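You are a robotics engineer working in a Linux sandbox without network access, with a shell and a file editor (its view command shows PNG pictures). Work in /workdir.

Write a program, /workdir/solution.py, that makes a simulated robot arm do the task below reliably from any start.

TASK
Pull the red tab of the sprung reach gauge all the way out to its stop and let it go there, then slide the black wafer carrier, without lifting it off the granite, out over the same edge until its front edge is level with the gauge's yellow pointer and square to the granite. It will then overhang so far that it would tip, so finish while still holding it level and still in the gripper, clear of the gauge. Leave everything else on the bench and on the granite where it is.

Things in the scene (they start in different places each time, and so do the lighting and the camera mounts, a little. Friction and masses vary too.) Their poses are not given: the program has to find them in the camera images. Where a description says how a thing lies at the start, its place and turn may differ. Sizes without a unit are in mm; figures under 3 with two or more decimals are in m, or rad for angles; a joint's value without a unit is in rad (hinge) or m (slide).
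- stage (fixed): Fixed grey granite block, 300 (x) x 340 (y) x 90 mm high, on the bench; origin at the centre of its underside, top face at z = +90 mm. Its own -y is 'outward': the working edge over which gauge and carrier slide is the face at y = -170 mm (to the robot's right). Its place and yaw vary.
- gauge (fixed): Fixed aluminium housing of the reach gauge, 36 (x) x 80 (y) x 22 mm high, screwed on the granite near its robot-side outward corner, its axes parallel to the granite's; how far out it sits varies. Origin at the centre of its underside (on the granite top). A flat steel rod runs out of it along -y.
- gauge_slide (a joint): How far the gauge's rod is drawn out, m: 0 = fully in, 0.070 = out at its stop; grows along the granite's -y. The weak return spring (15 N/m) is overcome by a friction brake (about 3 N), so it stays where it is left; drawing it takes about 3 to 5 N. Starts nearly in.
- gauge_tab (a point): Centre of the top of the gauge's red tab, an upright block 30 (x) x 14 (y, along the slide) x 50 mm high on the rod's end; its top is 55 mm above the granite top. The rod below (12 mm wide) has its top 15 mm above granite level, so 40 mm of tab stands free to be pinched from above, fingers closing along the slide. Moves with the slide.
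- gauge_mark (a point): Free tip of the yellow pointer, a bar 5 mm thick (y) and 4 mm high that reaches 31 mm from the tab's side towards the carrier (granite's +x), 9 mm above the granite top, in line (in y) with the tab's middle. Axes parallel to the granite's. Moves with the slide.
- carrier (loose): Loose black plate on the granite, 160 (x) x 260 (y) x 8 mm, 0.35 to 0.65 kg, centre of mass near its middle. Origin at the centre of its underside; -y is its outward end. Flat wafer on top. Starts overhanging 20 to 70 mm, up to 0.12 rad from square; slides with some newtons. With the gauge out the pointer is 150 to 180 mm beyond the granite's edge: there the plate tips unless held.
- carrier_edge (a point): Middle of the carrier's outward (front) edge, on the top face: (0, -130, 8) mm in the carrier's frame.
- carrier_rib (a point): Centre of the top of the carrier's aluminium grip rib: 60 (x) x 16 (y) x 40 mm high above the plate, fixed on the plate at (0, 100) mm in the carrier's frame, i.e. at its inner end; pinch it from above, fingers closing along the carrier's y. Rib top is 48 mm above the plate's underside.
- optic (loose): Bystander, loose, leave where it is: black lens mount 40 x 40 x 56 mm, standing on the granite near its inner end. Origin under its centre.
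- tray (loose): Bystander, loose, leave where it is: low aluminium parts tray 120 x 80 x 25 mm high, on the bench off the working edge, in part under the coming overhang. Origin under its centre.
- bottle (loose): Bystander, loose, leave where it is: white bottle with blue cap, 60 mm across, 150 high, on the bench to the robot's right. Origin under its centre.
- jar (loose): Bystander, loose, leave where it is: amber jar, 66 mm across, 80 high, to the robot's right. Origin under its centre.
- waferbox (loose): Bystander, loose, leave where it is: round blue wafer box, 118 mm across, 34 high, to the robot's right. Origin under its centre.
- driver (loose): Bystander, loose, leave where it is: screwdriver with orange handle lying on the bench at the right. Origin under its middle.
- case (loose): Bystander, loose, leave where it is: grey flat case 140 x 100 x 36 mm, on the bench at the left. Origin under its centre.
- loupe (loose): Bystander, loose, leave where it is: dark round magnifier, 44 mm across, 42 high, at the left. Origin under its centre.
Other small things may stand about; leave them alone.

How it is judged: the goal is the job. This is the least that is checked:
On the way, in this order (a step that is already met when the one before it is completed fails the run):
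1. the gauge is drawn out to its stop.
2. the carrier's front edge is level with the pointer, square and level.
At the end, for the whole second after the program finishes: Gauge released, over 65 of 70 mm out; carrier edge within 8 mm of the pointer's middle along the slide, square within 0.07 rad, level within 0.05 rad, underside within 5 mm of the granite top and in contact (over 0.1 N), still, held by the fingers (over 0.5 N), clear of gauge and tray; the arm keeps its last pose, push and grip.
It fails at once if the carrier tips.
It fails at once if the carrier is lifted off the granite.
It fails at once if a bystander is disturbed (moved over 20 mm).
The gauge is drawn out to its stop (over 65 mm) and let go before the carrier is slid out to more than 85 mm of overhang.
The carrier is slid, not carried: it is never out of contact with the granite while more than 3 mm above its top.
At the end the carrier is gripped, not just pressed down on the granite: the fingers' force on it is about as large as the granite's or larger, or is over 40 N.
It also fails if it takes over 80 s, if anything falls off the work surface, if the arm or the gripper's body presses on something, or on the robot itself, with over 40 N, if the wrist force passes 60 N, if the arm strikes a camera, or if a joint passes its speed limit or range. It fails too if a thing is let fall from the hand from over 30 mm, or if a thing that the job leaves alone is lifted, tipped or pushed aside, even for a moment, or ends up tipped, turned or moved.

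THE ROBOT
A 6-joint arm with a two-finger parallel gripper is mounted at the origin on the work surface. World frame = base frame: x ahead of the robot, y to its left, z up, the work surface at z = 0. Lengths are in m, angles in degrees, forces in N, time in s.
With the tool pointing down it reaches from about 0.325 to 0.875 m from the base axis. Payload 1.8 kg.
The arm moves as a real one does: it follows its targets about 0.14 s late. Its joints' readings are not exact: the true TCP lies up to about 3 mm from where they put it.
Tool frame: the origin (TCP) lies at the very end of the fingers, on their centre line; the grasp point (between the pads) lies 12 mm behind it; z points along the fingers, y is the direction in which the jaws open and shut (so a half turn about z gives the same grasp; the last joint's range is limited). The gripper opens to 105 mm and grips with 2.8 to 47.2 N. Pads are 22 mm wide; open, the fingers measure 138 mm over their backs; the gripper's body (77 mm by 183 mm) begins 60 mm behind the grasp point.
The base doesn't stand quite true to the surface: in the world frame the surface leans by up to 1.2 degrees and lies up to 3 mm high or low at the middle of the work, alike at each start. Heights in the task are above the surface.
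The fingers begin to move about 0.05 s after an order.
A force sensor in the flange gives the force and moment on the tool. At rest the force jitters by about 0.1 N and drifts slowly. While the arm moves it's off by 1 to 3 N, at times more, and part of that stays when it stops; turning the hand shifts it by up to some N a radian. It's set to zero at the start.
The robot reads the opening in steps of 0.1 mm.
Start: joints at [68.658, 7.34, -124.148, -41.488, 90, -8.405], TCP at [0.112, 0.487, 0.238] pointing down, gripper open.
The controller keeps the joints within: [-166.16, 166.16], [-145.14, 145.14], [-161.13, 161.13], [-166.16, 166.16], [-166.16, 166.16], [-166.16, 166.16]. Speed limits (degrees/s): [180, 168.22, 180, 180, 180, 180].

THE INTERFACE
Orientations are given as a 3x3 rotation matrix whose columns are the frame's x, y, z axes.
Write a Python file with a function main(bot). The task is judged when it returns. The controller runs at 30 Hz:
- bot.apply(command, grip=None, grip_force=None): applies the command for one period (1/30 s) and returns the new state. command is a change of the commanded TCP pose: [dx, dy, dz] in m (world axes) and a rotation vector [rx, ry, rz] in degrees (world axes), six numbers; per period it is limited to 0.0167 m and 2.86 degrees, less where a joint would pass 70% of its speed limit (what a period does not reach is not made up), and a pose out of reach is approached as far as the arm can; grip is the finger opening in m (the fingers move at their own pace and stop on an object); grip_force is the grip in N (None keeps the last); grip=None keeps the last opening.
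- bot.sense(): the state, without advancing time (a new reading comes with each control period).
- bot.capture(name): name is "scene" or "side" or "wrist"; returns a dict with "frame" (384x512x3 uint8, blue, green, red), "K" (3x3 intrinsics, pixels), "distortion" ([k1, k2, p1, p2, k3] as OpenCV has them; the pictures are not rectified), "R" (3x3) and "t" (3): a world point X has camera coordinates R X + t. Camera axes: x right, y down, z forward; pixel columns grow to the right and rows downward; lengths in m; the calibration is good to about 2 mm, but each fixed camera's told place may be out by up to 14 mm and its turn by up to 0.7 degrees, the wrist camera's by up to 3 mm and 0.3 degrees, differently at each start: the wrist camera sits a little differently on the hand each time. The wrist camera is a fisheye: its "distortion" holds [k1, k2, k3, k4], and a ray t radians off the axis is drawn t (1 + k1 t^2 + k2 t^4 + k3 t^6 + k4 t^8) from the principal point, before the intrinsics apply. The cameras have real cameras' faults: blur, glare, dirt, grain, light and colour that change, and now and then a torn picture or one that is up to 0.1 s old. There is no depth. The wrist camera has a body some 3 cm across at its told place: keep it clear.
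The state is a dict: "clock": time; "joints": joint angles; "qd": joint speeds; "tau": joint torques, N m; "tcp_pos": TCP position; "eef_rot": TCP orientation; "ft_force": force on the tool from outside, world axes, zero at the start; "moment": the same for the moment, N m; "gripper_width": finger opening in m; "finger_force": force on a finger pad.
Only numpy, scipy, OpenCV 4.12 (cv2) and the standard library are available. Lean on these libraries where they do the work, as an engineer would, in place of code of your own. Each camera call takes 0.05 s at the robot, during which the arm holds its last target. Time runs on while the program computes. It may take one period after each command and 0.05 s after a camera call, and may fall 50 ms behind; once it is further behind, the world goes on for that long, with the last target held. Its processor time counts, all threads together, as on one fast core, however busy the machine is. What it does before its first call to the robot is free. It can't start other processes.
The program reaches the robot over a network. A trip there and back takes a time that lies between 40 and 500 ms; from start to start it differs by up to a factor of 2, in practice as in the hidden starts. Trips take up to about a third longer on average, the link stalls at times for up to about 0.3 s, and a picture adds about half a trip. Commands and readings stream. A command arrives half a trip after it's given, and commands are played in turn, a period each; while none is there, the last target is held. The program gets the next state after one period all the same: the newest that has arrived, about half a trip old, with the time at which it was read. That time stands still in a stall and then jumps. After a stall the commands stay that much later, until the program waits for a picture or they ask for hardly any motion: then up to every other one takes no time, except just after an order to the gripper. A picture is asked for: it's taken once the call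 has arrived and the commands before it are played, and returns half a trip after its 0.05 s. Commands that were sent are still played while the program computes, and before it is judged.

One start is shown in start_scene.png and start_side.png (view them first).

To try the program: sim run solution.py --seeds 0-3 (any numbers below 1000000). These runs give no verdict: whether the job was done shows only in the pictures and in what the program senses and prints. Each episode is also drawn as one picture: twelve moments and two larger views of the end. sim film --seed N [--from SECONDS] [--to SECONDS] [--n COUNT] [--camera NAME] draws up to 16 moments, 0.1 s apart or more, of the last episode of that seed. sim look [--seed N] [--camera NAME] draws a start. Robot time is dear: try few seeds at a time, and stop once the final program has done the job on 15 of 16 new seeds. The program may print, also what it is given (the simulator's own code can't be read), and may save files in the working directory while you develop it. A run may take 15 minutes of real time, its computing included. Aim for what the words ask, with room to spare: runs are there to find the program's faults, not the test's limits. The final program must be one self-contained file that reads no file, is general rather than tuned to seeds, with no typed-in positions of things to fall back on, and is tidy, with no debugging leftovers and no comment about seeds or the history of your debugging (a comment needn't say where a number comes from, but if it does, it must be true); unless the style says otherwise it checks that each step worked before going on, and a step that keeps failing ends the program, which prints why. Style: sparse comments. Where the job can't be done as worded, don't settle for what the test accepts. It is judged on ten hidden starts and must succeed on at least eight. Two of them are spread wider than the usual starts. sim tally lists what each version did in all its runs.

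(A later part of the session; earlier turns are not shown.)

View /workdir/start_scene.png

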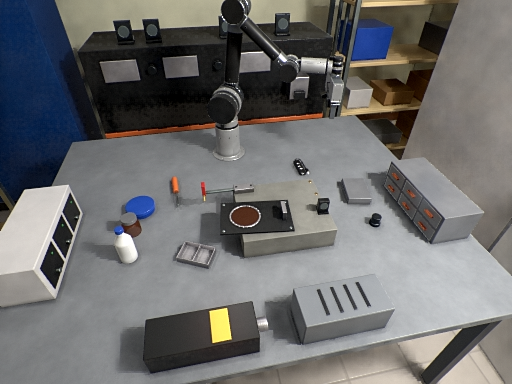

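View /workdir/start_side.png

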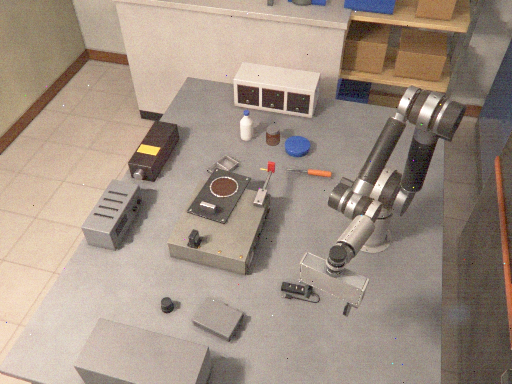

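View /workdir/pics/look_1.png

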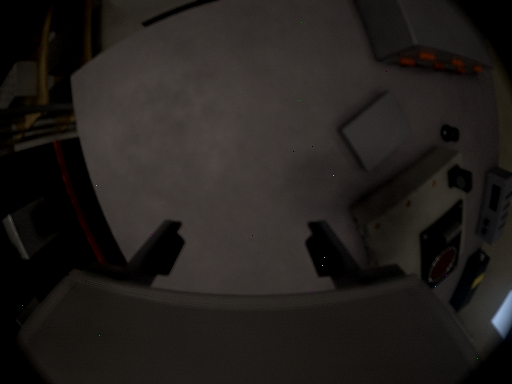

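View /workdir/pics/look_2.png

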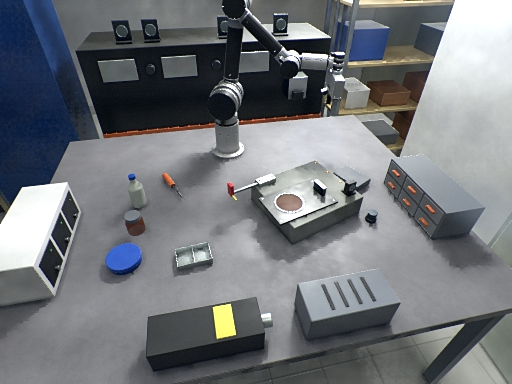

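```bash
cd /workdir; for s in 2 3 4 5 6 7 8 9 10 11 12 13; do sim look --seed $s --camera scene; sim look --seed $s --camera side; done >/dev/null; python3 -c "
import cv2,numpy as np
for k,(y,x) in enumerate([(130,140),(120,110)]):
  im=[cv2.resize(cv2.imread(f'pics/look_{3+2*i+k}.png')[y:y+170,x:x+260],None,fx=1.9,fy=1.9,interpolation=cv2.INTER_CUBIC) for i in range(12)]
  cv2.imwrite(f'z{k}.png',np.vstack([np.hstack(im[i*3:i*3+3]) for i in range(4)]))"
```

View /workdir/z0.png

View /workdir/z1.png

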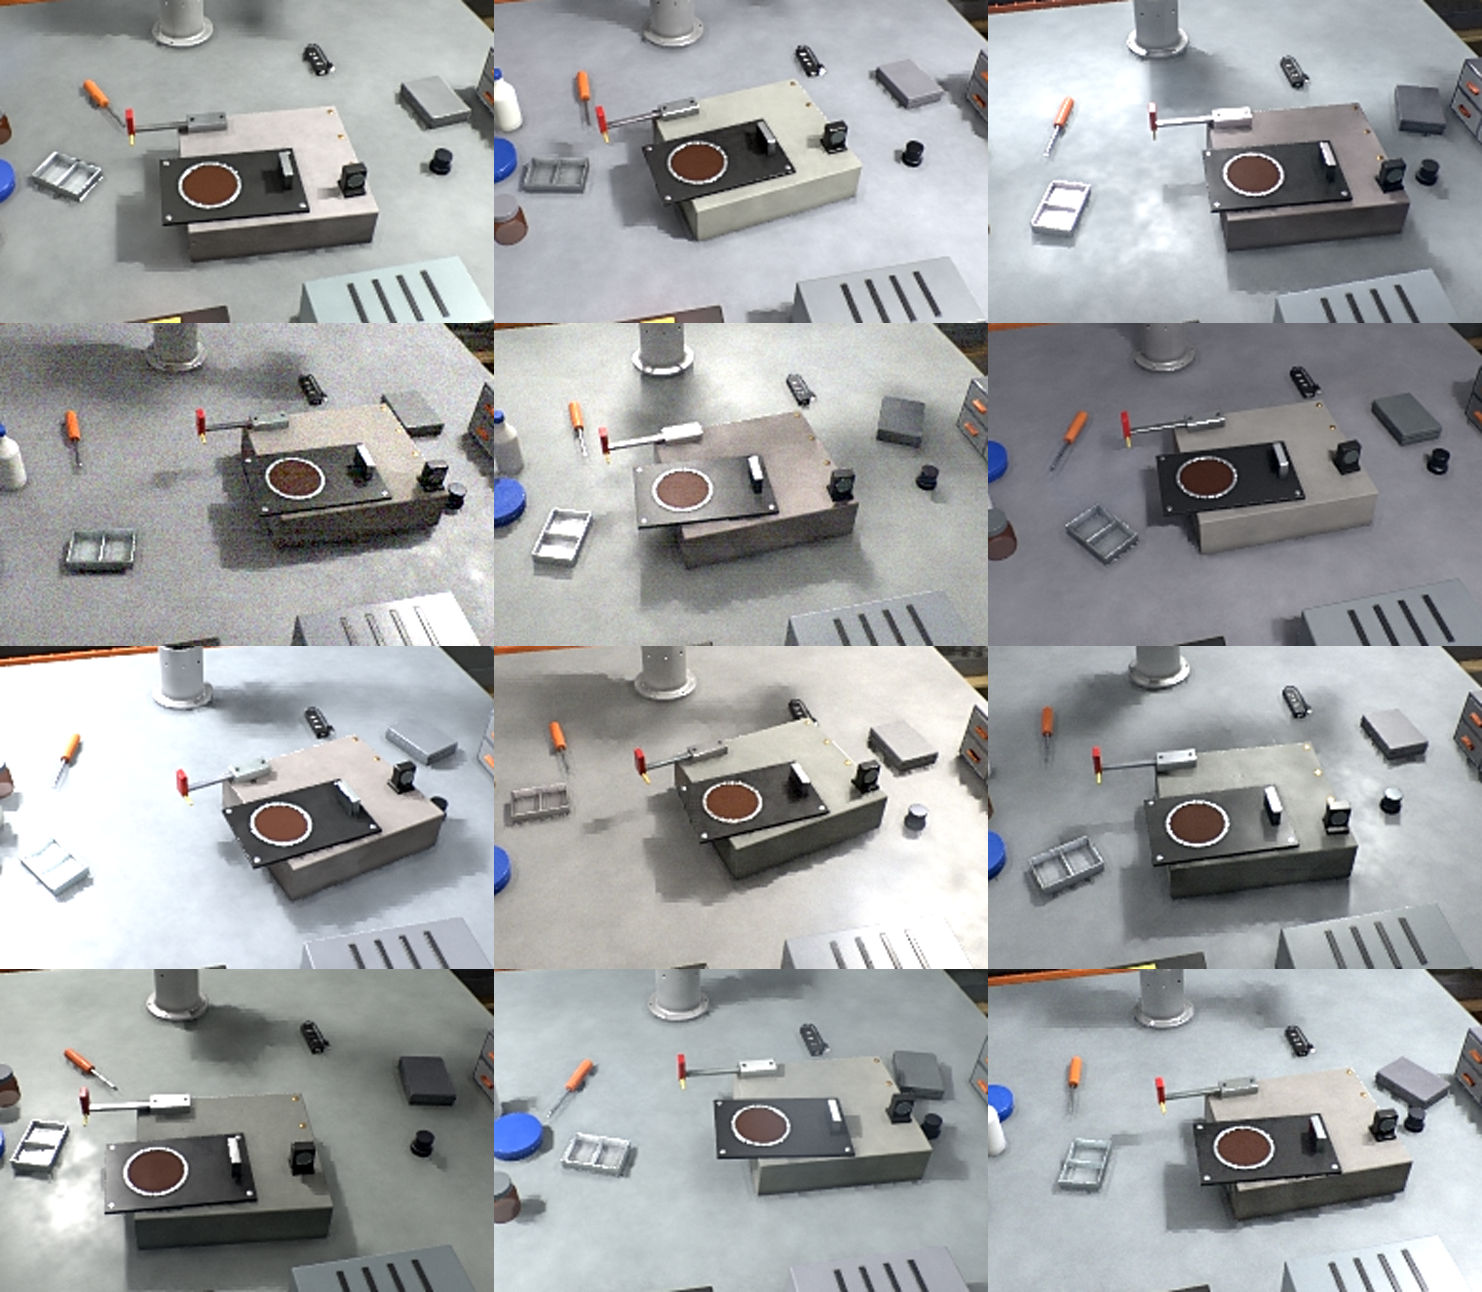

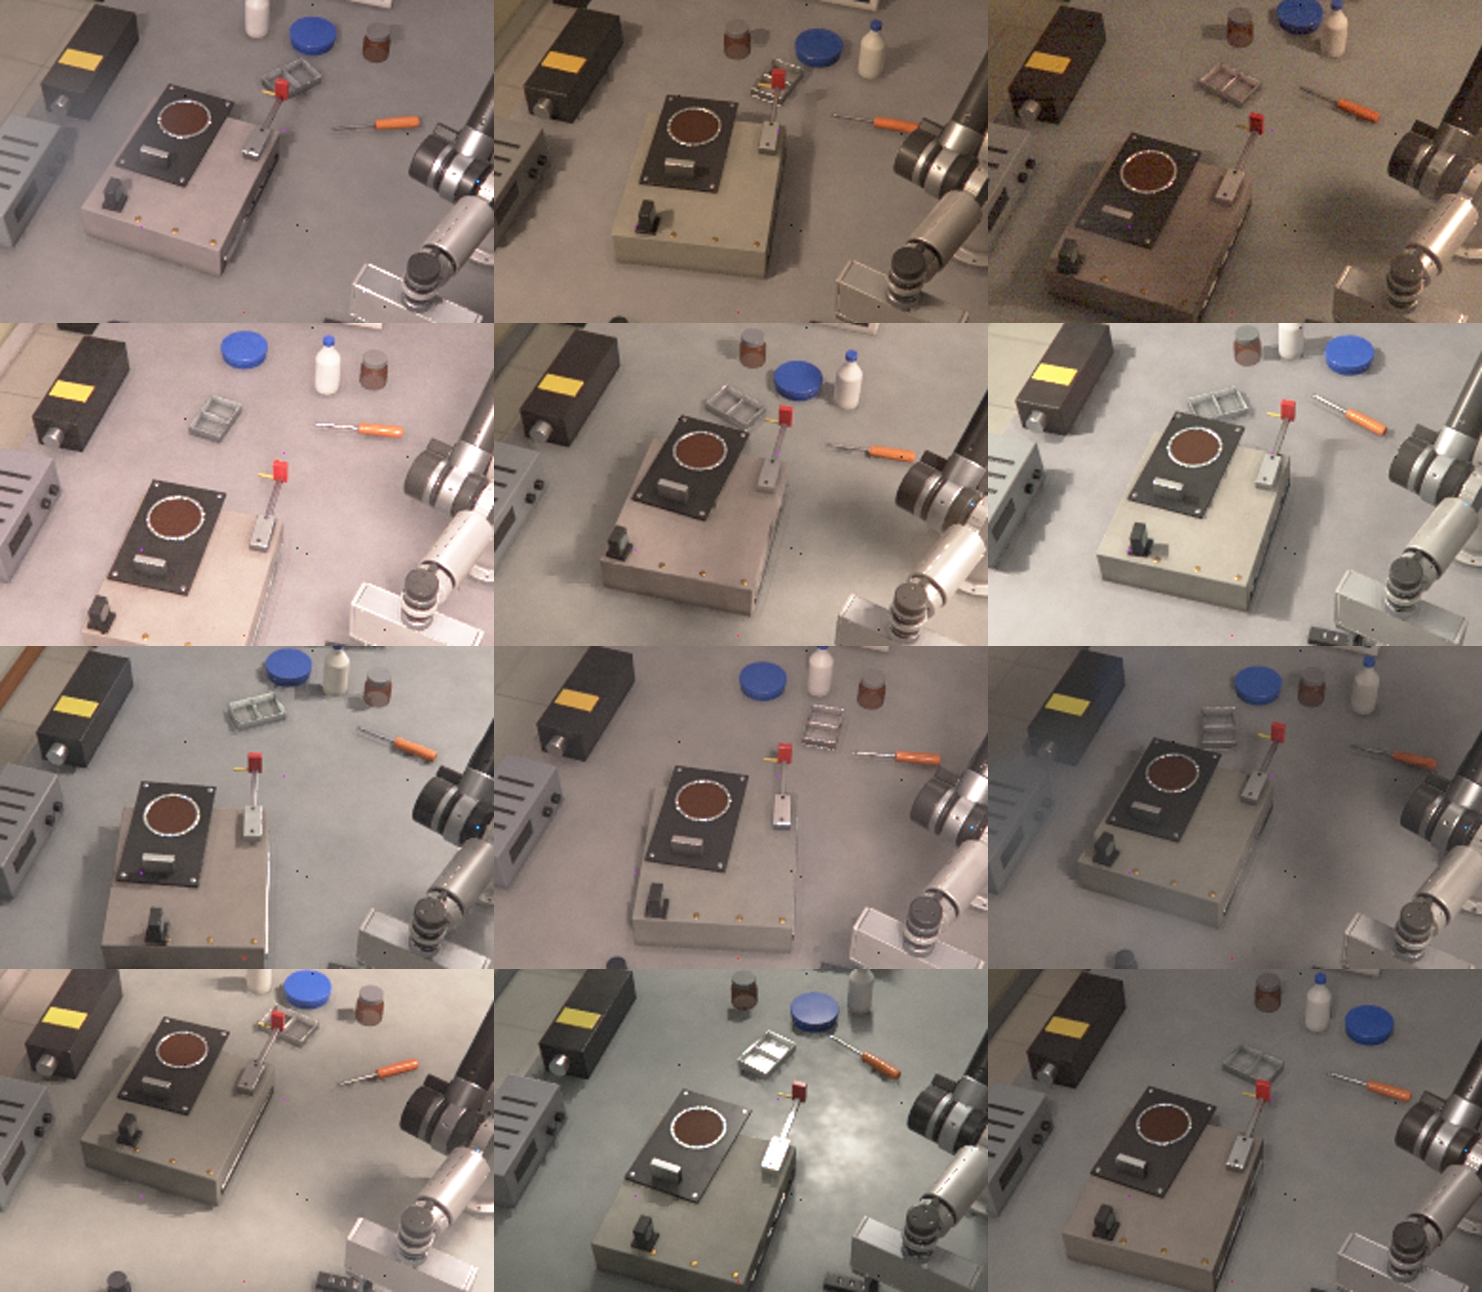

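```bash
cd /workdir; mkdir -p data; cat > probe.py <<'E'
import numpy as np, cv2, pickle, time
from scipy.spatial.transform import Rotation as Ro
def down(yaw):
    return Ro.from_euler('z',yaw).as_matrix()@np.diag([1.,-1,-1])
def main(bot):
    np.set_printoptions(precision=4,suppress=True)
    s=bot.sense(); print(s)
    D=[]
    def cap(n):
        t0=bot.sense()['clock']; c=bot.capture(n); c['s']=bot.sense(); c['name']=n; D.append(c); print(n,t0,c['s']['clock'],list(c)); return c
    for n in ('scene','side','wrist'):
        c=cap(n); print(c['K'],c['distortion'],c['R'],-c['R'].T@c['t'])
    R=np.array(s['eef_rot']);p=np.array(s['tcp_pos'])
    print('cam in tool',R.T@(-c['R'].T@c['t']-p),R.T@c['R'].T)
    R0=R.copy()
    def go(p1,R1,T):
        nonlocal p,R
        n=int(T*30); d=np.array(p1)-p; r=Ro.from_matrix(R1@R.T).as_rotvec(degrees=True)
        u=np.linspace(0,1,n+1);u=np.diff(u*u*(3-2*u))
        for k in u: s=bot.apply(np.r_[d*k,r*k])
        p=np.array(p1);R=R1
        for i in range(25):
            s=bot.apply(np.zeros(6))
            if i%4==0: print(round(s['clock'],3),np.array(s['tcp_pos'])-p,s['ft_force'])
        print(s['joints'])
    a=np.arctan2(R[1,0],R[0,0]); print('yaw',a)
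    go([.35,.3,.35],down(a-.7),1.5)
    for P in ([.45,0,.35],[.45,-.08,.26],[.38,-.2,.22],[.55,0.0,.22]):
        go(P,down(a-np.pi/2+.2),1.5); cap('wrist')
    cap('scene');cap('side')
    pickle.dump(D,open('data/probe_%d.pkl'%(time.time()%1e5),'wb'))
E
sim run probe.py --seeds 2; ls data
```

```text
seed 2: ran (15.45 s)
  peaks (forces smoothed over 0.04 s; joint_speed as a share of its limit): {'wrist_N': 0.85, 'joint_speed': 0.23}
  printed:
    {'clock': 0.0, 'joints': array([  68.6574,    7.3803, -124.2106,  -41.4672,   89.9998,   -8.405 ]), 'qd': array([-0.0116, -0.0234,  0.0272, -0.0128,  0.0125, -0.0359]), 'tau': array([  0.2417, -25.6036,  19.0999,  -3.2946,   0.0053,  -0.0102]), 'tcp_pos': array([0.1117, 0.4868, 0.2376]), 'eef_rot': array([[ 0.2239,  0.9746, -0.0008],
           [ 0.9746, -0.2239, -0.002 ],
           [-0.0021, -0.0003, -1.    ]]), 'ft_force': array([0., 0., 0.]), 'moment': array([-0.0002,  0.0015,  0.0011]), 'finger_force': 0.0, 'gripper_width': 0.10536400000000001}
    scene 0.0 0.25 ['frame', 'K', 'distortion', 'R', 't', 's', 'name']
    [[313.048   0.    253.236]
     [  0.    312.592 189.604]
     [  0.      0.      1.   ]] [-0.0538  0.0624  0.0001  0.0006 -0.0206] [[ 0.1758  0.9844 -0.009 ]
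     [ 0.6425 -0.1217 -0.7566]
     [-0.7459  0.1272 -0.6538]] [ 1.408  -0.1357  0.9077]
    side 0.25 0.5083 ['frame', 'K', 'distortion', 'R', 't', 's', 'name']
    [[483.84   0.   248.38]
     [  0.   483.84 198.14]
     [  0.     0.     1.  ]] [0.0177 0.     0.     0.     0.    ] [[-0.9541 -0.2991 -0.0162]
     [-0.2098  0.7057 -0.6767]
     [ 0.2138 -0.6423 -0.7361]] [0.1032 1.2494 1.5087]
    wrist 0.5083 0.7667 ['frame', 'K', 'distortion', 'R', 't', 's', 'name']
    [[212.116   0.    252.668]
     [  0.    212.38  190.9  ]
     [  0.      0.      1.   ]] [-0.0184 -0.0012 -0.0013  0.    ] [[ 0.9748 -0.2231  0.0003]
     [-0.2122 -0.9269  0.3096]
     [-0.0688 -0.3018 -0.9509]] [0.1355 0.5686 0.3912]
    cam in tool [ 0.0847  0.0048 -0.1538] [[ 0.0008 -0.9515 -0.3076]
     [ 1.      0.0006  0.0008]
     [-0.0006 -0.3076  0.9515]]
    yaw 1.3449928913750329
    2.292 [-0.0211  0.0165 -0.0083] [ 0.5752 -0.5349 -0.8031]
    2.433 [-0.0061  0.0046 -0.0006] [-1.2231 -0.9265  0.0149]
    2.55 [-0.0012  0.0009  0.0026] [-1.0672 -0.8786 -0.0267]
    2.7 [-0.0006  0.0004  0.0031] [-1.0806 -0.9097  0.1204]
    2.825 [-0.0004  0.0006  0.0025] [-1.2758 -0.8939 -0.2711]
    2.95 [-0.0002  0.0007  0.0014] [-1.     -0.9853 -0.0956]
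    3.1 [-0.0001  0.0008  0.001 ] [-0.9135 -0.8326 -0.2894]
    [  31.5654   -7.8548 -116.0475  -18.331    89.9999   -5.4346]
    4.633 [-0.0121  0.0261 -0.0013] [-1.7615 -1.14    1.2561]
    4.733 [-0.0072  0.0115 -0.0016] [-0.6429 -1.5205  1.0802]
    4.875 [-0.0022  0.0016 -0.0005] [-1.1683 -1.3582  0.1278]
    5.033 [-0.0008  0.0007  0.0004] [-2.2627 -0.4462 -0.6621]
    5.133 [-0.0004  0.0006  0.0009] [-1.9508 -0.8819 -0.3332]
    5.3 [-0.0001  0.0006  0.0012] [-2.1034 -0.6307 -0.2285]
    5.417 [0.0001 0.0005 0.0008] [-2.3924 -0.4859  0.0972]
    [  -9.2808   -9.6119 -117.471   -17.9556   90.0002   -7.787 ]
    wrist 5.4167 5.675 ['frame', 'K', 'distortion', 'R', 't', 's', 'name']
    7.233 [0.0002 0.0069 0.0082] [-1.9101 -1.0212  0.4522]
    7.358 [0.0001 0.0025 0.003 ] [-1.8599 -0.296   0.2573]
    7.483 [0.0001 0.0007 0.0009] [-1.759  -0.6984 -0.0866]
    7.65 [0.0003 0.0004 0.001 ] [-1.9961 -0.8224  0.163 ]
    7.775 [0.0002 0.0005 0.0009] [-1.7444 -0.5963  0.0705]
    7.908 [0.0002 0.0005 0.0009] [-1.8867 -0.5757  0.0769]
    8.042 [0.0002 0.0005 0.0009] [-1.7797 -0.6377  0.2006]
    [ -19.2197   -1.3026 -128.443   -37.2676   90.0006  -17.7456]
    wrist 8.0417 8.3333 ['frame', 'K', 'distortion', 'R', 't', 's', 'name']
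    9.867 [0.0066 0.0116 0.0053] [-1.7084 -0.6463 -0.38  ]
    9.983 [0.0039 0.0067 0.0034] [-1.74   -0.7618  0.4613]
    10.117 [0.001  0.0019 0.0015] [-1.4077 -1.3392 -0.5174]
    10.267 [0.0003 0.0006 0.0009] [-1.4528 -0.9588 -0.1286]
    10.383 [0.0003 0.0006 0.001 ] [-1.5412 -0.4134  0.0908]
    10.533 [0.0003 0.0006 0.0009] [-1.5577 -0.8004 -0.101 ]
    10.667 [0.0003 0.0006 0.0009] [-1.4229 -0.7038 -0.1903]
    [ -37.5132   -0.1698 -136.9238  -46.8709   90.0858  -36.0408]
    wrist 10.6667 10.95 ['frame', 'K', 'distortion', 'R', 't', 's', 'name']
    12.475 [-0.0164 -0.0192 -0.0011] [-1.7296 -1.9462  0.1206]
    12.6 [-0.006  -0.0066 -0.0009] [-2.1205 -1.4273 -0.4272]
    12.75 [-0.0007 -0.0004 -0.    ] [-1.277  -0.8066  0.0493]
    12.883 [-0.0001  0.0002  0.0006] [-2.0506 -1.0371  0.019 ]
    13.017 [0.0001 0.0002 0.0008] [-2.0498 -1.3213 -0.0636]
    13.142 [0.0001 0.0003 0.0009] [-1.956  -1.2185 -0.0393]
    13.283 [0.0002 0.0004 0.0009] [-1.9338 -1.2319 -0.121 ]
    [  -7.5887   15.6923 -117.3871  -43.2103   89.9995   -6.1003]
    wrist 13.2833 13.5333 ['frame', 'K', 'distortion', 'R', 't', 's', 'name']
    scene 13.5333 13.825 ['frame', 'K', 'distortion', 'R', 't', 's', 'name']
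    side 13.825 14.075 ['frame', 'K', 'distortion', 'R', 't', 's', 'name']
seed 2 drawn, picture: /workdir/pics/film_1_2.png
1 run
probe_17175.pkl
```

```bash
cd /workdir; python3 -c "
import cv2,numpy as np,pickle,glob
D=pickle.load(open(glob.glob('data/probe*')[0],'rb'))
im=[cv2.resize(d['frame'],None,fx=1.6,fy=1.6,interpolation=cv2.INTER_CUBIC) for d in D[3:7]]
cv2.imwrite('z.png',np.vstack([np.hstack(im[:2]),np.hstack(im[2:])]))"
```

View /workdir/z.png

View /workdir/pics/film_1_2.png

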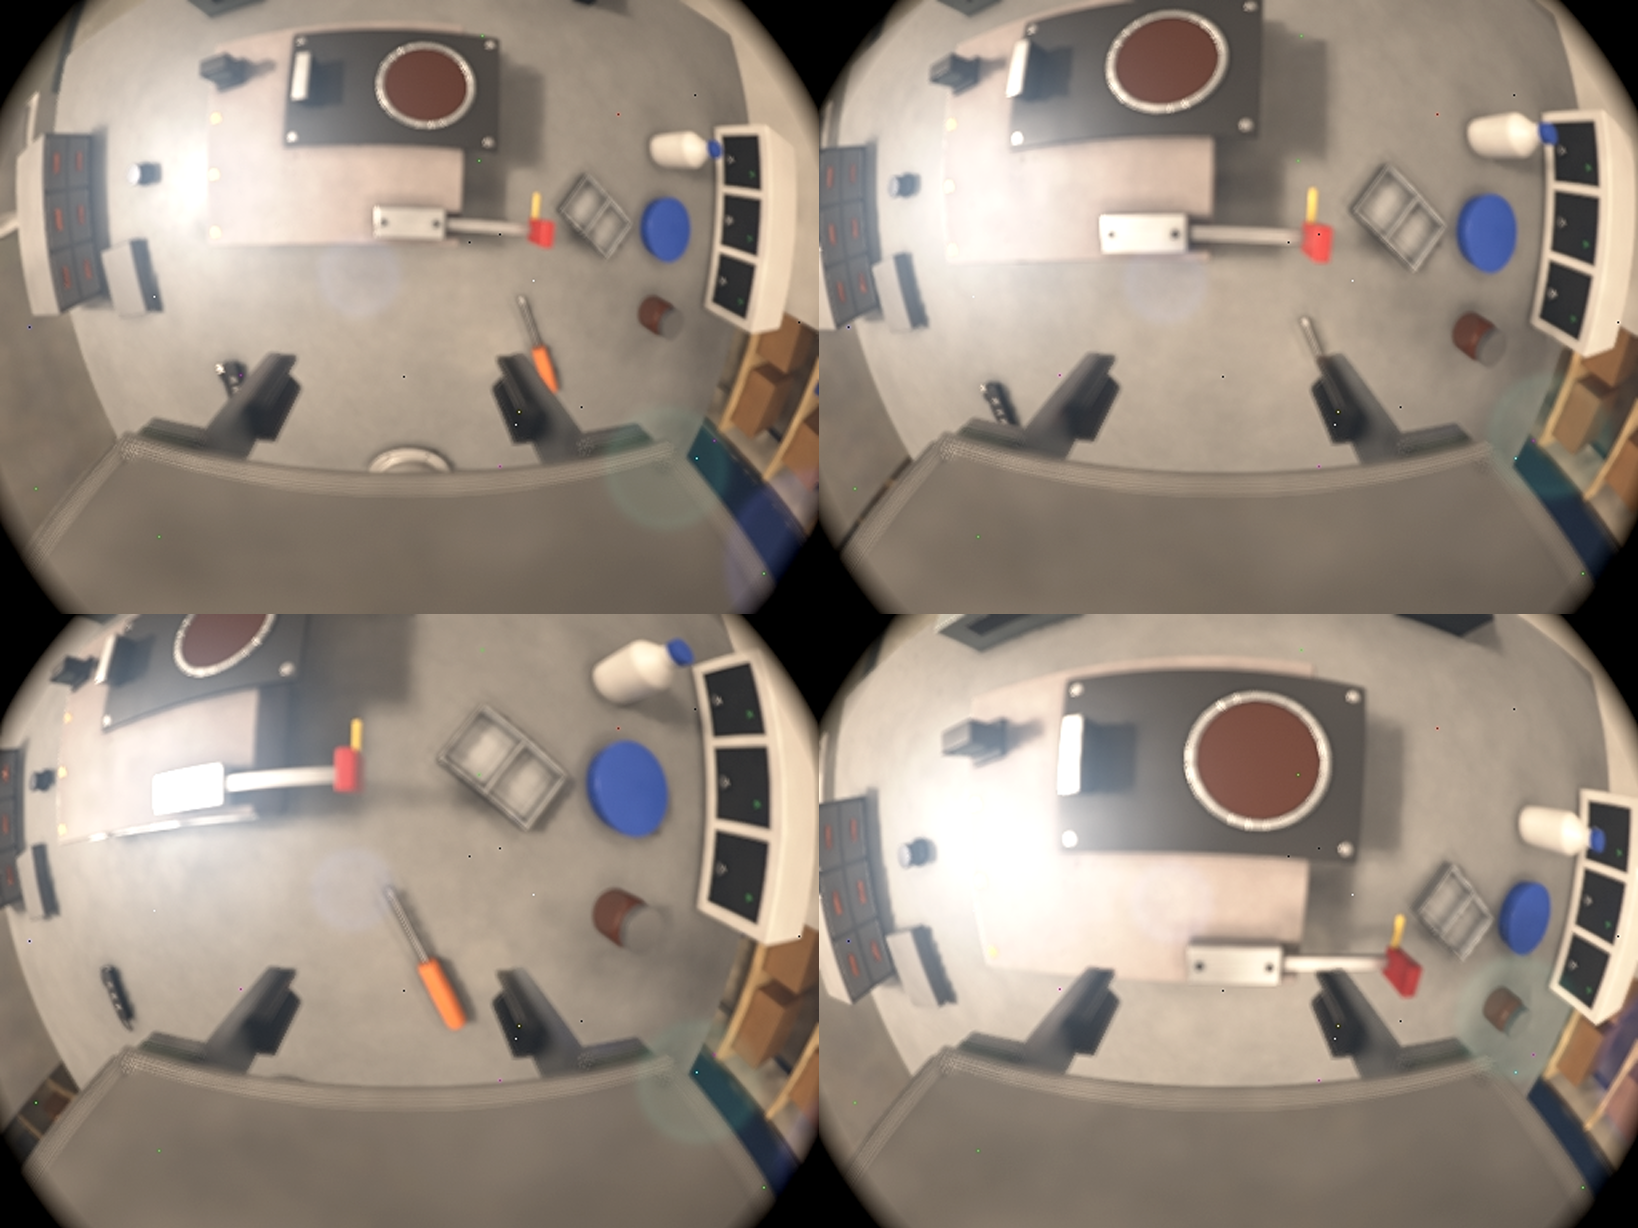

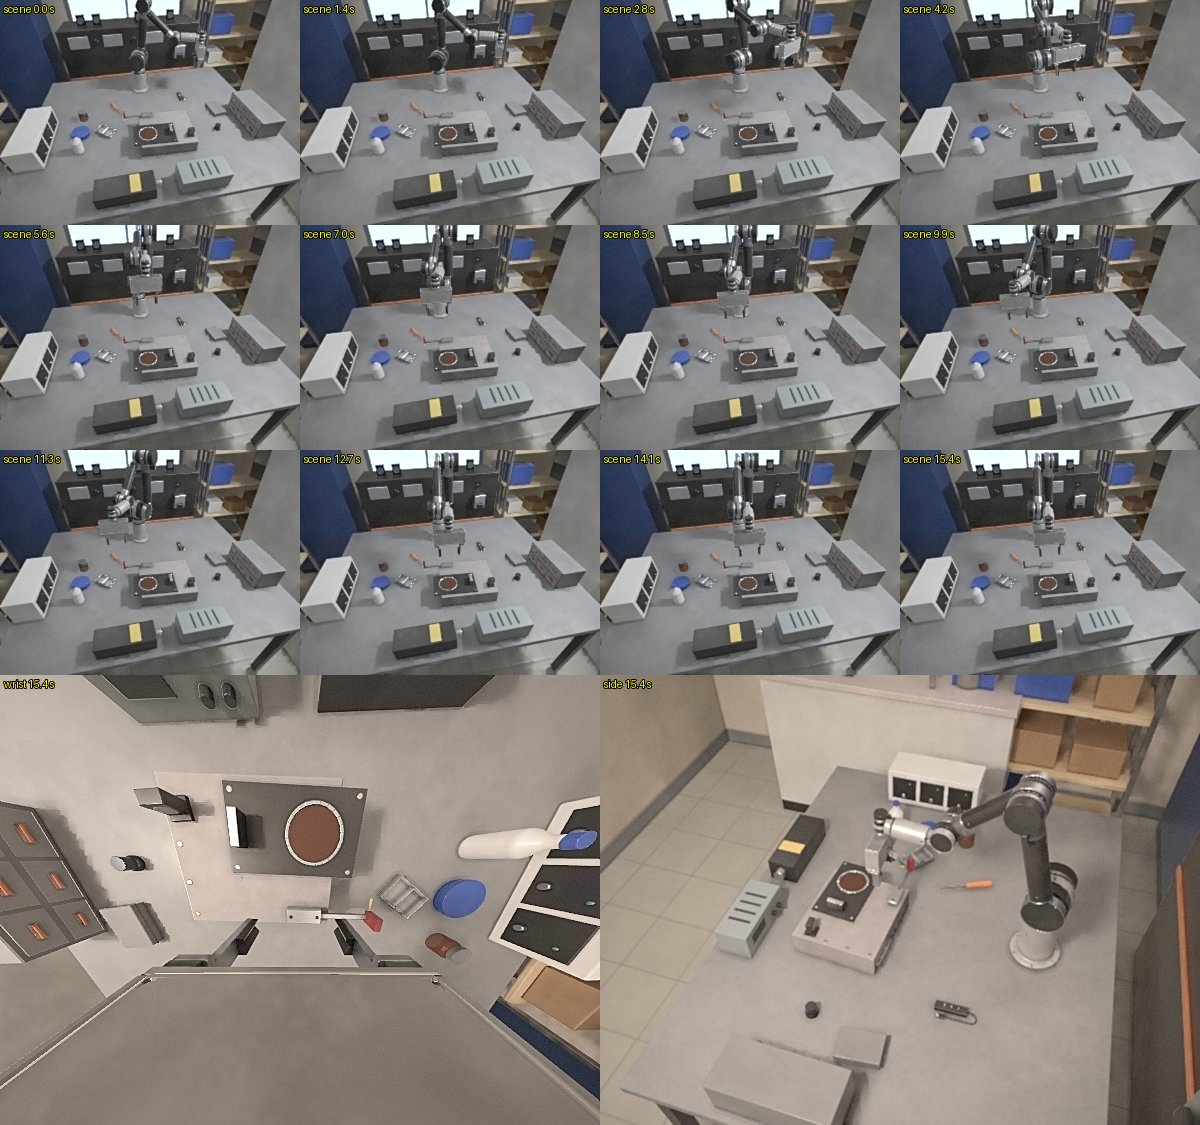

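```bash
cd /workdir; cat > util.py <<'E'
import cv2,numpy as np,pickle,glob
def proj(c,X):
    X=np.asarray(X,float); P=X@c['R'].T+c['t']; d=c['distortion'];K=c['K']
    if len(d)==4:
        r=np.hypot(P[...,0],P[...,1]); t=np.arctan2(r,P[...,2]); t2=t*t
        s=t*(1+t2*(d[0]+t2*(d[1]+t2*(d[2]+t2*d[3]))))/np.maximum(r,1e-9)
        x,y=P[...,0]*s,P[...,1]*s
    else:
        a,b=P[...,0]/P[...,2],P[...,1]/P[...,2];r=a*a+b*b;f=1+r*(d[0]+r*(d[1]+r*d[4]))
        x=a*f+2*d[2]*a*b+d[3]*(r+2*a*a);y=b*f+d[2]*(r+2*b*b)+2*d[3]*a*b
    return np.stack([K[0,0]*x+K[0,2],K[1,1]*y+K[1,2]],-1)
def ortho(c,z,x0=.35,x1=.8,y0=-.35,y1=.25,r=.001):
    Y,X=np.meshgrid(np.arange(y0,y1,r),np.arange(x0,x1,r))
    u=proj(c,np.stack([X,Y,0*X+z],-1)).astype(np.float32)
    return cv2.remap(c['frame'],u,None,cv2.INTER_CUBIC)
E
python3 -c "
from util import *
D=pickle.load(open(glob.glob('data/probe*')[0],'rb'))
im=[ortho(D[i],.098,r=.0008) for i in (0,1,3,6)]
cv2.imwrite('z.png',np.vstack([np.hstack(im[:2]),np.hstack(im[2:])]))"
```

View /workdir/z.png

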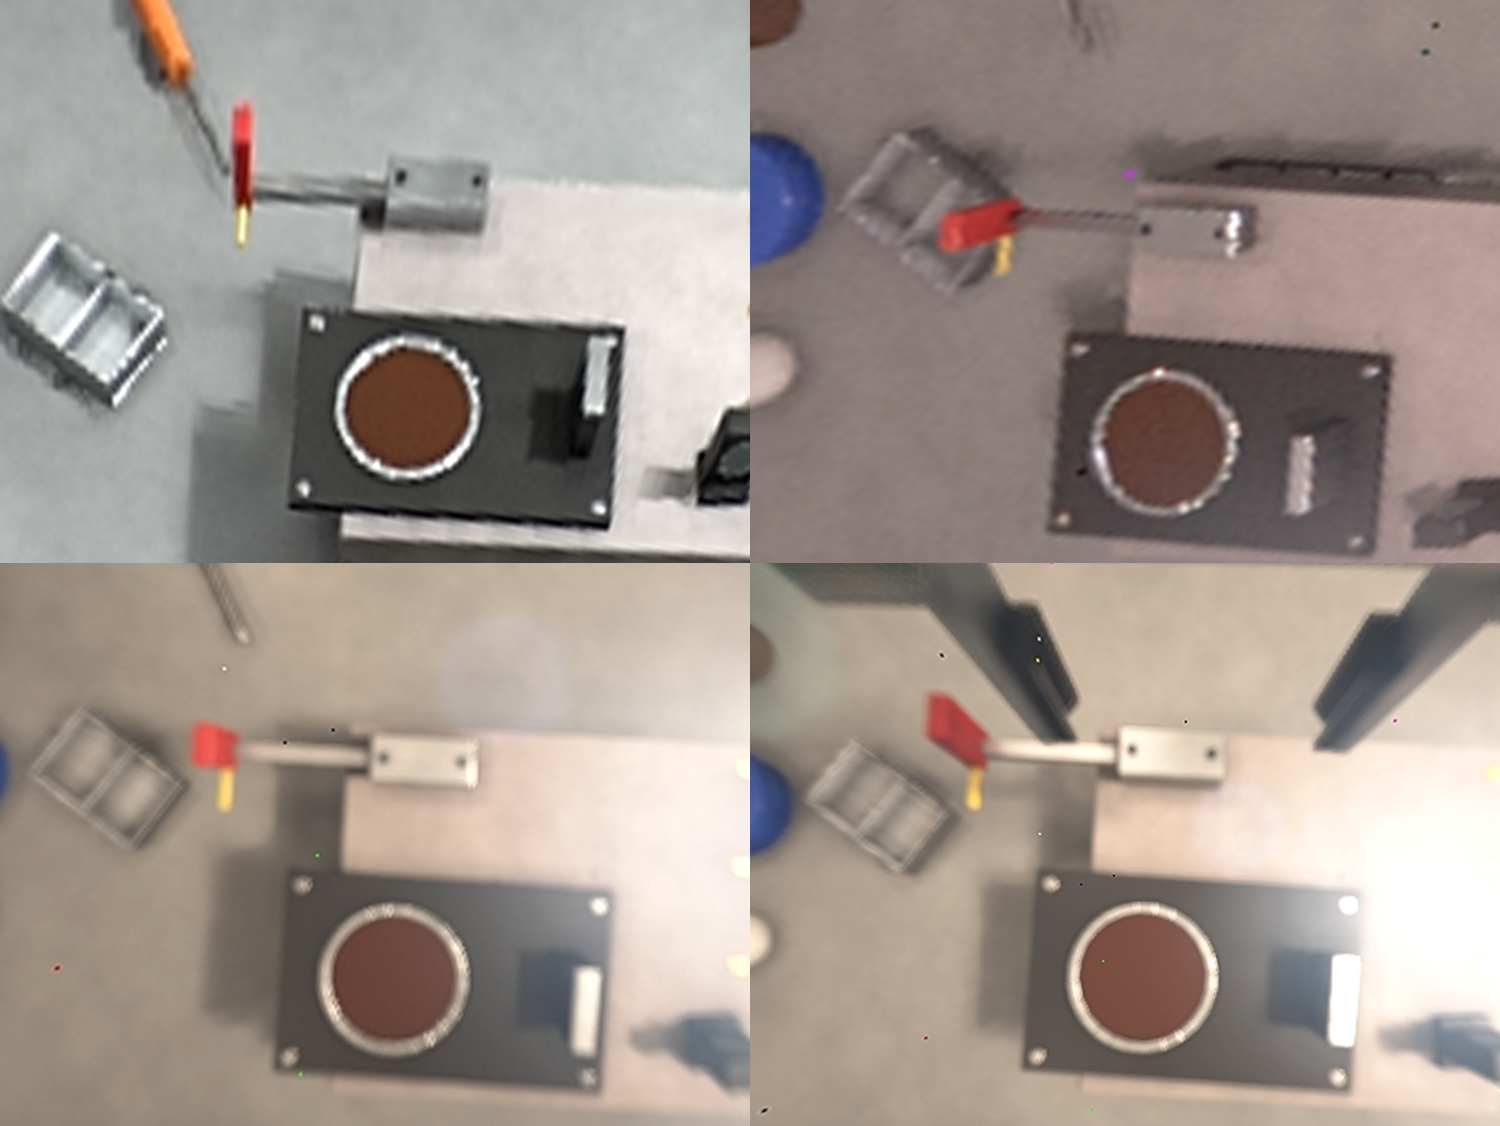

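```bash
cd /workdir; cat > vis.py <<'E'
import cv2
import numpy as np
from scipy import ndimage
from scipy.spatial.transform import Rotation

# Heights above the bench and sizes, m.
GRANITE_TOP = 0.090
PLATE_TOP = GRANITE_TOP + 0.008
RIB_TOP = GRANITE_TOP + 0.048
TAB_TOP = GRANITE_TOP + 0.055
RIB_Y, FRONT_Y = 0.100, -0.130
STROKE = 0.070
# Measured in wrist pictures.
WAFER_Y, WAFER_R, RING_R = -0.039, 0.050, 0.059
TAB_TO_HOUSING = 0.150


class Failure(Exception):
    pass


def turn(yaw):
    return Rotation.from_euler("z", yaw).as_matrix()


def place(pose, points):
    """Points of a frame with pose (x, y, height error, yaw), in the world."""
    return np.asarray(points) @ turn(pose[3]).T + pose[:3]


class View:
    def __init__(self, shot):
        self.image = cv2.medianBlur(shot["frame"], 3).astype(np.float32)
        self.K, self.lens = np.array(shot["K"]), np.array(shot["distortion"], float)
        self.R, self.t = np.array(shot["R"]), np.array(shot["t"])
        self.eye = -self.R.T @ self.t

    def sample(self, points):
        """Colours seen at an (n, m, 3) array of world points."""
        local = (points @ self.R.T + self.t).reshape(-1, 1, 3)
        local[..., 2] = np.maximum(local[..., 2], 1e-3)
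        flat = np.ascontiguousarray(local[..., :2] / local[..., 2:])
        if len(self.lens) == 4:
            pixels = cv2.fisheye.distortPoints(flat, self.K, self.lens)
        else:
            pixels = cv2.projectPoints(local, np.zeros(3), np.zeros(3), self.K, self.lens)[0]
        pixels = pixels.reshape(*points.shape[:2], 2).astype(np.float32)
        return cv2.remap(self.image, pixels, None, cv2.INTER_LINEAR, borderMode=cv2.BORDER_REPLICATE)


def grid(xs, ys, z):
    x, y = np.meshgrid(xs, ys, indexing="ij")
    return np.stack([x, y, np.full_like(x, z)], -1)


def line(a, b, z, pieces, sign=0):
    """Edge pieces as rows (x, y, z, nx, ny, length, sign); sign 1: brighter along the normal."""
    a, b = np.array(a), np.array(b)
    length = np.linalg.norm(b - a)
    tx, ty = (b - a) / length
    return [[*(a + (b - a) * (i + 0.5) / pieces), z, ty, -tx, length / pieces, sign] for i in range(pieces)]


def box(y, half_x, half_y, z, pieces_x, pieces_y, sign=0):
    corners = [(-half_x, y - half_y), (half_x, y - half_y), (half_x, y + half_y), (-half_x, y + half_y)]
    return sum((line(corners[i - 1], corners[i], z, pieces_x if i % 2 else pieces_y, sign) for i in range(4)), [])


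def circle(y, radius, z, sign):
    angles = np.arange(12) * np.pi / 6
    return [[radius * c, y + radius * s, z, c, s, 0.012, sign] for c, s in zip(np.cos(angles), np.sin(angles))]


CARRIER = np.array(box(0, 0.080, 0.130, PLATE_TOP, 4, 7)
                   + circle(WAFER_Y, WAFER_R, PLATE_TOP + 0.002, 1)
                   + circle(WAFER_Y, RING_R, PLATE_TOP + 0.002, -1))
E
python3 - <<'E'
from util import *
D=pickle.load(open(glob.glob('data/probe*')[0],'rb'))
im=[ortho(D[i],z,.42,.56,-.22,.1,r=.0004) for i in (3,4,5,6) for z in (.107,.114)]
cv2.imwrite('z.png',np.vstack([np.hstack(im[2*i:2*i+2]) for i in range(4)]))
E
```

View /workdir/z.png

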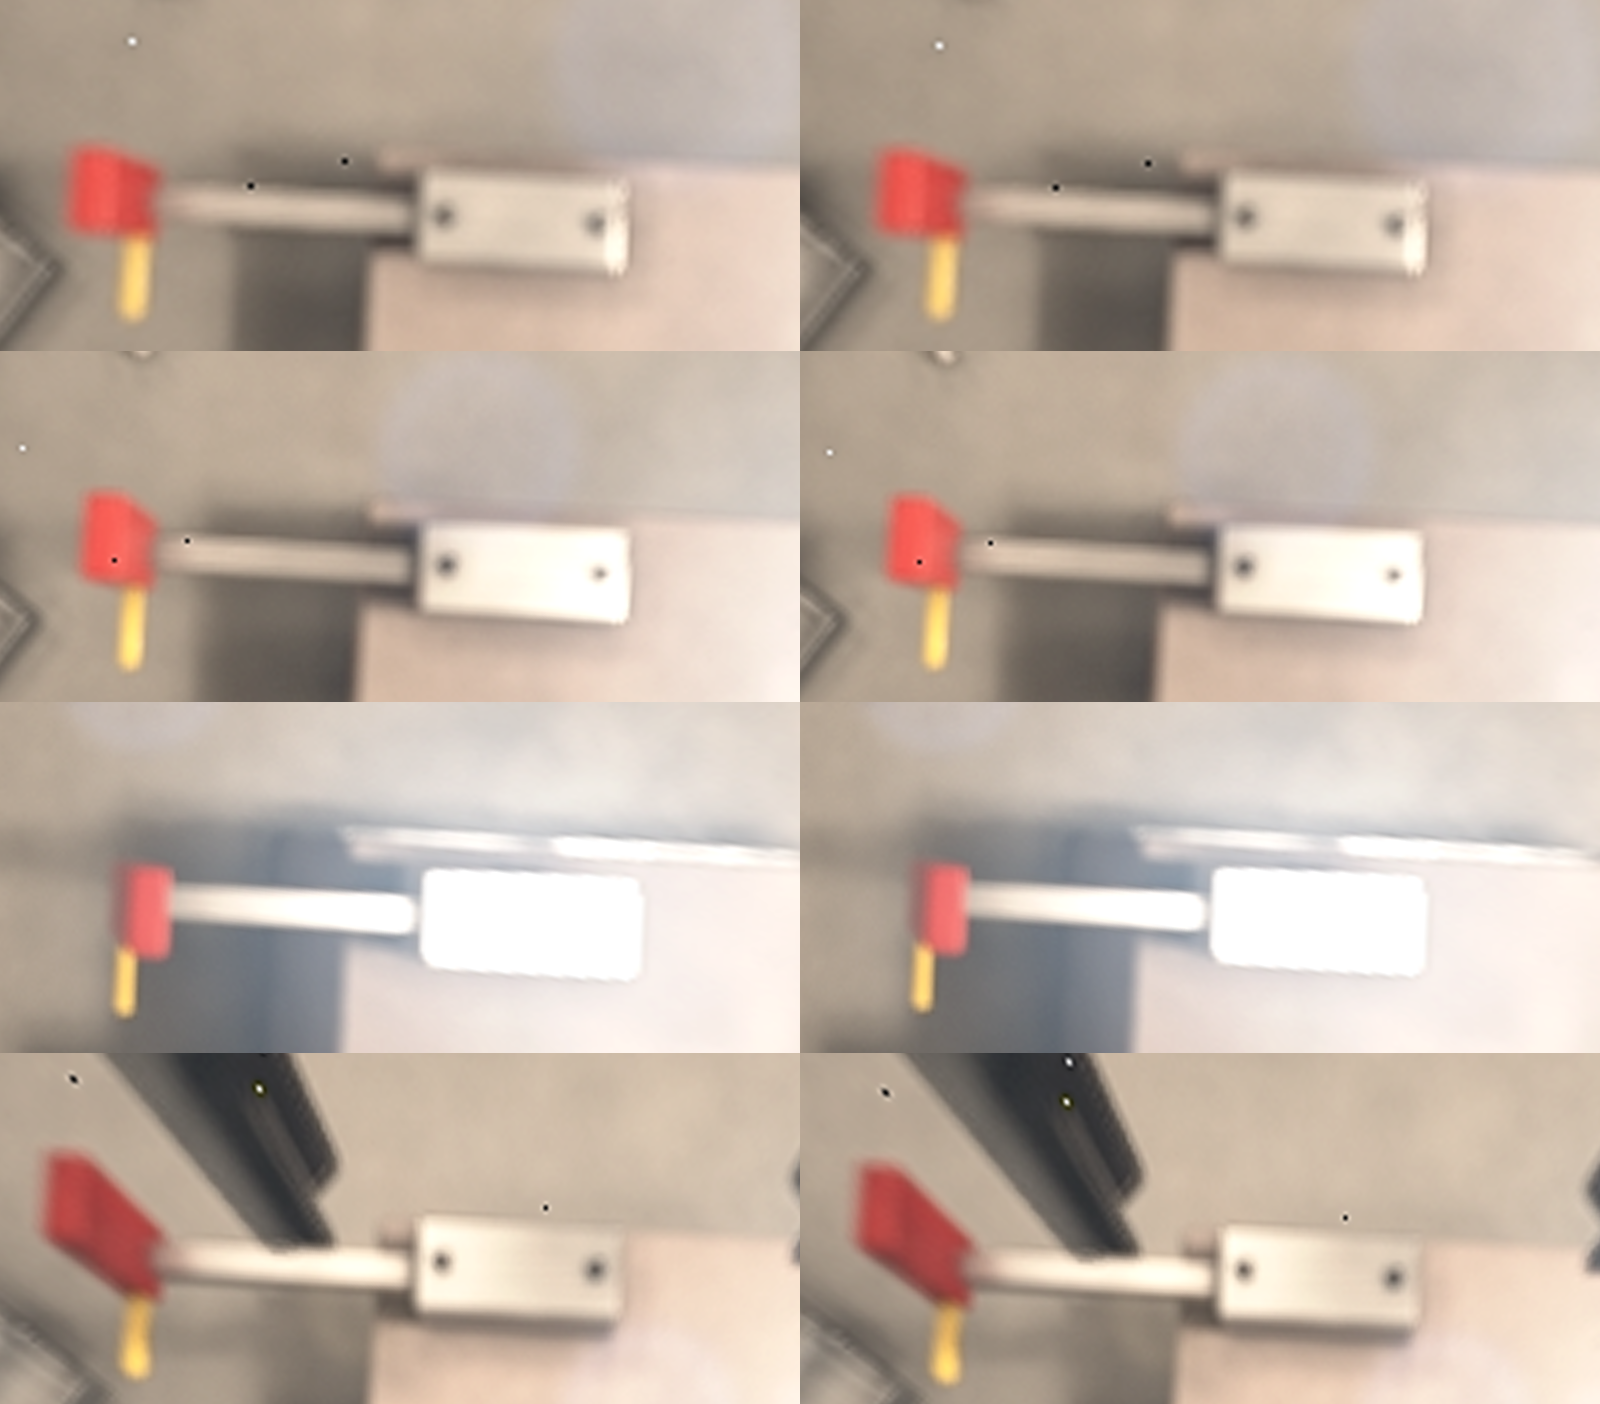

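```bash
cd /workdir; cat >> vis.py <<'E'
GAUGE = np.array(box(0, 0.018, 0.040, GRANITE_TOP + 0.022, 2, 4)
                 + line((0.006, -0.140), (0.006, -0.044), GRANITE_TOP + 0.015, 5)
                 + line((-0.006, -0.044), (-0.006, -0.140), GRANITE_TOP + 0.015, 5))


def edge_strength(view, model, pose, offsets, blur):
    """Contrast of each edge piece, 0 to 1, at each offset along its normal."""
    centres = place(pose, model[:, :3])
    normals = np.c_[model[:, 3:5], np.zeros(len(model))] @ turn(pose[3]).T
    along = np.cross(normals, [0, 0, 1]) * model[:, 5:6]
    points = (centres[:, None, None] + np.linspace(-0.4, 0.4, 7)[:, None, None] * along[:, None, None]
              + offsets[:, None] * normals[:, None, None])
    colours = view.sample(points.reshape(-1, len(offsets), 3)).reshape(*points.shape).mean(1)
    sigma = blur / (offsets[1] - offsets[0])
    slope = sigma * ndimage.gaussian_filter1d(np.log(colours + 20), sigma, axis=1, order=1, mode="nearest")
    sign = model[:, 6:7]
    contrast = np.linalg.norm(slope, axis=2) * (sign * slope.sum(2) >= 0)
    return contrast / (contrast + np.maximum(0.7 * contrast.max(1, keepdims=True), 0.04))


def search(views, model, pose, spans, counts, blur):
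    """Best pose on a grid round the given one; spans are along the model's own axes."""
    axes = [np.linspace(-s, s, n) for s, n in zip(spans, counts)]
    moves = np.stack(np.meshgrid(*axes, indexing="ij"), -1).reshape(-1, 4)
    reach = np.hypot(*spans[:2]) + spans[2] + 0.16 * spans[3] + 3 * blur
    step = blur / 4
    offsets = np.arange(-reach, reach, step)
    x, y, z, nx, ny = model[:, :5].T
    score = np.zeros(len(moves))
    for view in views:
        strength = edge_strength(view, model, pose, offsets, blur)
        ex, ey, ez = turn(pose[3]).T @ (view.eye - pose[:3])
        parallax = ((x - ex) * nx + (y - ey) * ny) / (ez - z)
        shifts = np.stack([nx, ny, parallax, x * ny - y * nx], 1) @ moves.T
        for shift, row in zip(shifts, strength):
            score += np.interp(shift, offsets, row)
    best = moves[score.argmax()]
    return np.r_[place(pose, best[:3]), pose[3] + best[3]], score.max() / len(views) / len(model)


def refine(views, model, pose, height=True):
    for span in (0.004, 0.002, 0.001, 0.0005):
        pose, score = search(views, model, pose, (span, span, 2 * span * height, 8 * span),
                             (7, 7, 7 if height else 1, 7), 0.0015)
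    return pose, score


def spot_carrier(views):
    """Rough carrier pose from the fixed cameras: the wafer's ring, then the plate round it."""
    step = 0.004
    points = grid(np.arange(0.2, 1.0, step), np.arange(-0.5, 0.5, step), PLATE_TOP)
    radius = np.linalg.norm(grid(*[np.arange(-18, 19) * step] * 2, 0.0), axis=2)
    ring = cv2.GaussianBlur(((radius > WAFER_R) & (radius < RING_R)).astype(np.float32), (0, 0), 0.8)
    matches = []
    for view in views:
        flat = np.pad(view.sample(points)[..., 0], 18, mode="edge")
        matches.append(cv2.matchTemplate(flat, ring, cv2.TM_CCOEFF_NORMED))
    total = sum(ndimage.maximum_filter(m, 13) for m in matches)
    found = []
    for view, match in zip(views, matches):
        agreed = (match + total).argmax()
        centre = points.reshape(-1, 3)[agreed] - [0, 0, PLATE_TOP]
        fits = [search([view], CARRIER, np.r_[centre - turn(yaw) @ [0, WAFER_Y, 0], yaw],
                       (0.006, 0.006, 0, 0.05), (5, 5, 1, 5), 0.003) for yaw in np.arange(-1.0, 1.01, 0.1)]
        found.append(max(fits, key=lambda fit: fit[1]))
    return found


def find_carrier(views, guess):
    pose, _ = search(views, CARRIER, guess, (0.03, 0.03, 0, 0.1), (21, 21, 1, 11), 0.003)
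    return refine(views, CARRIER, pose)


def find_tab(view, frame, xs, ys):
    """Middle of the reddest patch within a rectangle of the given frame."""
    points = place(frame, grid(np.arange(*xs, 0.001), np.arange(*ys, 0.001), TAB_TOP - 0.025))
    blue, green, red = cv2.GaussianBlur(view.sample(points), (0, 0), 1.0).transpose(2, 0, 1)
    redness = (red - green - 1.5 * np.maximum(green - blue, 0)) / (red + 15)
    peak = np.unravel_index(cv2.blur(redness, (10, 10)).argmax(), redness.shape)
    labels, _ = ndimage.label(redness > 0.5 * redness[peak])
    patch = labels == labels[peak]
    return points[patch].mean(0), redness[peak], patch.sum()


def find_gauge(views, tab, rough, drawn=0.0):
    fits = []
    for yaw in rough[3] + np.arange(-0.2, 0.21, 0.04):
        centre = tab + turn(yaw) @ [0, TAB_TO_HOUSING + drawn + 0.004, 0]
        fits.append(search(views, GAUGE, np.r_[centre[:2], rough[2], yaw], (0.004, 0.010, 0, 0.02), (5, 11, 1, 3), 0.002))
    return refine(views, GAUGE, max(fits, key=lambda fit: fit[1])[0], height=False)
E
cat > t1.py <<'E'
from vis import *
from util import *
import time
np.set_printoptions(precision=4,suppress=True)
D=pickle.load(open(glob.glob('data/probe*')[0],'rb'))
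V=[View(d) for d in D]
t=time.time();f=spot_carrier(V[:2]);print(f,time.time()-t)
for ids in ([3],[4],[6],[3,6],[3,4,6]):
    t=time.time();c=find_carrier([V[i] for i in ids],f[0][0]);print(ids,c,time.time()-t)
c=c[0]
for i in (3,4,5,6):
    t=time.time();tab=find_tab(V[i],c,(-.26,-.09),(-.32,-.1));print(tab,find_gauge([V[i]],tab[0],c),time.time()-t)
# fixed-camera looks
for k in range(12):
    vs=[View(dict(D[j],frame=cv2.imread(f'pics/look_{3+2*k+j}.png'))) for j in (0,1)]
    print(k+2,spot_carrier(vs))
E
python3 t1.py
```

```text
[(array([ 0.6839,  0.0148,  0.    , -0.1   ]), np.float64(0.5253183603085191)), (array([ 0.7052,  0.0221,  0.    , -0.075 ]), np.float64(0.5422361991244403))] 1.4415411949157715
[3] (array([ 0.6824,  0.0047,  0.005 , -0.0667]), np.float64(0.5704163371867403)) 0.0586092472076416
[4] (array([ 0.6817,  0.0041,  0.0043, -0.0467]), np.float64(0.5044700958015024)) 0.05452609062194824
[6] (array([ 0.6831,  0.0038,  0.0037, -0.0693]), np.float64(0.5712354338403085)) 0.05985569953918457
[3, 6] (array([ 0.6829,  0.0042,  0.004 , -0.068 ]), np.float64(0.568562650213826)) 0.11263656616210938
[3, 4, 6] (array([ 0.6826,  0.0042,  0.0037, -0.064 ]), np.float64(0.5444533797539876)) 0.17159628868103027
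(array([ 0.4987, -0.1689,  0.1237]), np.float32(0.55686396), np.int64(966)) (array([ 0.5085, -0.0107,  0.0037, -0.052 ]), np.float64(0.5715008530143965)) 0.08737421035766602
(array([ 0.4977, -0.1689,  0.1237]), np.float32(0.5328028), np.int64(808)) (array([ 0.5084, -0.0125,  0.0037, -0.0533]), np.float64(0.575463871052934)) 0.0849759578704834
(array([ 0.5011, -0.1643,  0.1237]), np.float32(0.48793966), np.int64(603)) (array([ 0.5068, -0.0159,  0.0037, -0.0547]), np.float64(0.4580489805277769)) 0.08684682846069336
(array([ 0.4975, -0.1693,  0.1237]), np.float32(0.5607653), np.int64(1383)) (array([ 0.5104, -0.0128,  0.0037, -0.0613]), np.float64(0.54971258561018)) 0.08444571495056152
2 [(array([ 0.6839,  0.0148,  0.    , -0.1   ]), np.float64(0.5252438335005709)), (array([ 0.7052,  0.0221,  0.    , -0.075 ]), np.float64(0.5415384906208162))]
3 [(array([0.6154, 0.0121, 0.    , 0.125 ]), np.float64(0.5296620907410585)), (array([0.6568, 0.0335, 0.    , 0.15  ]), np.float64(0.5442646521251132))]
4 [(array([ 0.6746,  0.1195,  0.    , -0.125 ]), np.float64(0.46304259824757027)), (array([ 0.696,  0.178,  0.   , -0.025]), np.float64(0.5224895795884026))]
5 [(array([ 0.6373,  0.1882,  0.    , -0.125 ]), np.float64(0.4565452286990432)), (array([0.6425, 0.2251, 0.    , 0.05  ]), np.float64(0.5297370080047158))]
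6 [(array([ 0.6182, -0.0112,  0.    ,  0.8   ]), np.float64(0.2941363068547588)), (array([ 0.6502,  0.0344,  0.    , -0.05  ]), np.float64(0.5240437267850304))]
7 [(array([ 0.6039,  0.0468,  0.    , -0.05  ]), np.float64(0.5072261378854587)), (array([ 0.652,  0.023,  0.   , -0.025]), np.float64(0.4965223026063603))]
8 [(array([0.6801, 0.1468, 0.    , 0.15  ]), np.float64(0.43870797526091165)), (array([0.6687, 0.1646, 0.    , 0.2   ]), np.float64(0.5252536154601135))]
9 [(array([0.6114, 0.0801, 0.    , 0.075 ]), np.float64(0.48893985593321604)), (array([0.6128, 0.1055, 0.    , 0.125 ]), np.float64(0.5296884914036776))]
10 [(array([ 0.662,  0.016,  0.   , -0.025]), np.float64(0.5090459289211169)), (array([ 0.695,  0.046,  0.   , -0.   ]), np.float64(0.5297891194822463))]
11 [(array([ 0.7015, -0.096 ,  0.    ,  0.65  ]), np.float64(0.2802624201886519)), (array([ 0.749, -0.089,  0.   , -0.   ]), np.float64(0.5015494124341463))]
12 [(array([ 0.6347,  0.1336,  0.    , -0.175 ]), np.float64(0.45345996946764067)), (array([ 0.6282,  0.1178,  0.    , -0.125 ]), np.float64(0.48976813254902063))]
13 [(array([ 0.6837,  0.1022,  0.    , -0.15  ]), np.float64(0.4221689039095199)), (array([ 0.6852,  0.1261,  0.    , -0.075 ]), np.float64(0.523094785300079))]
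```

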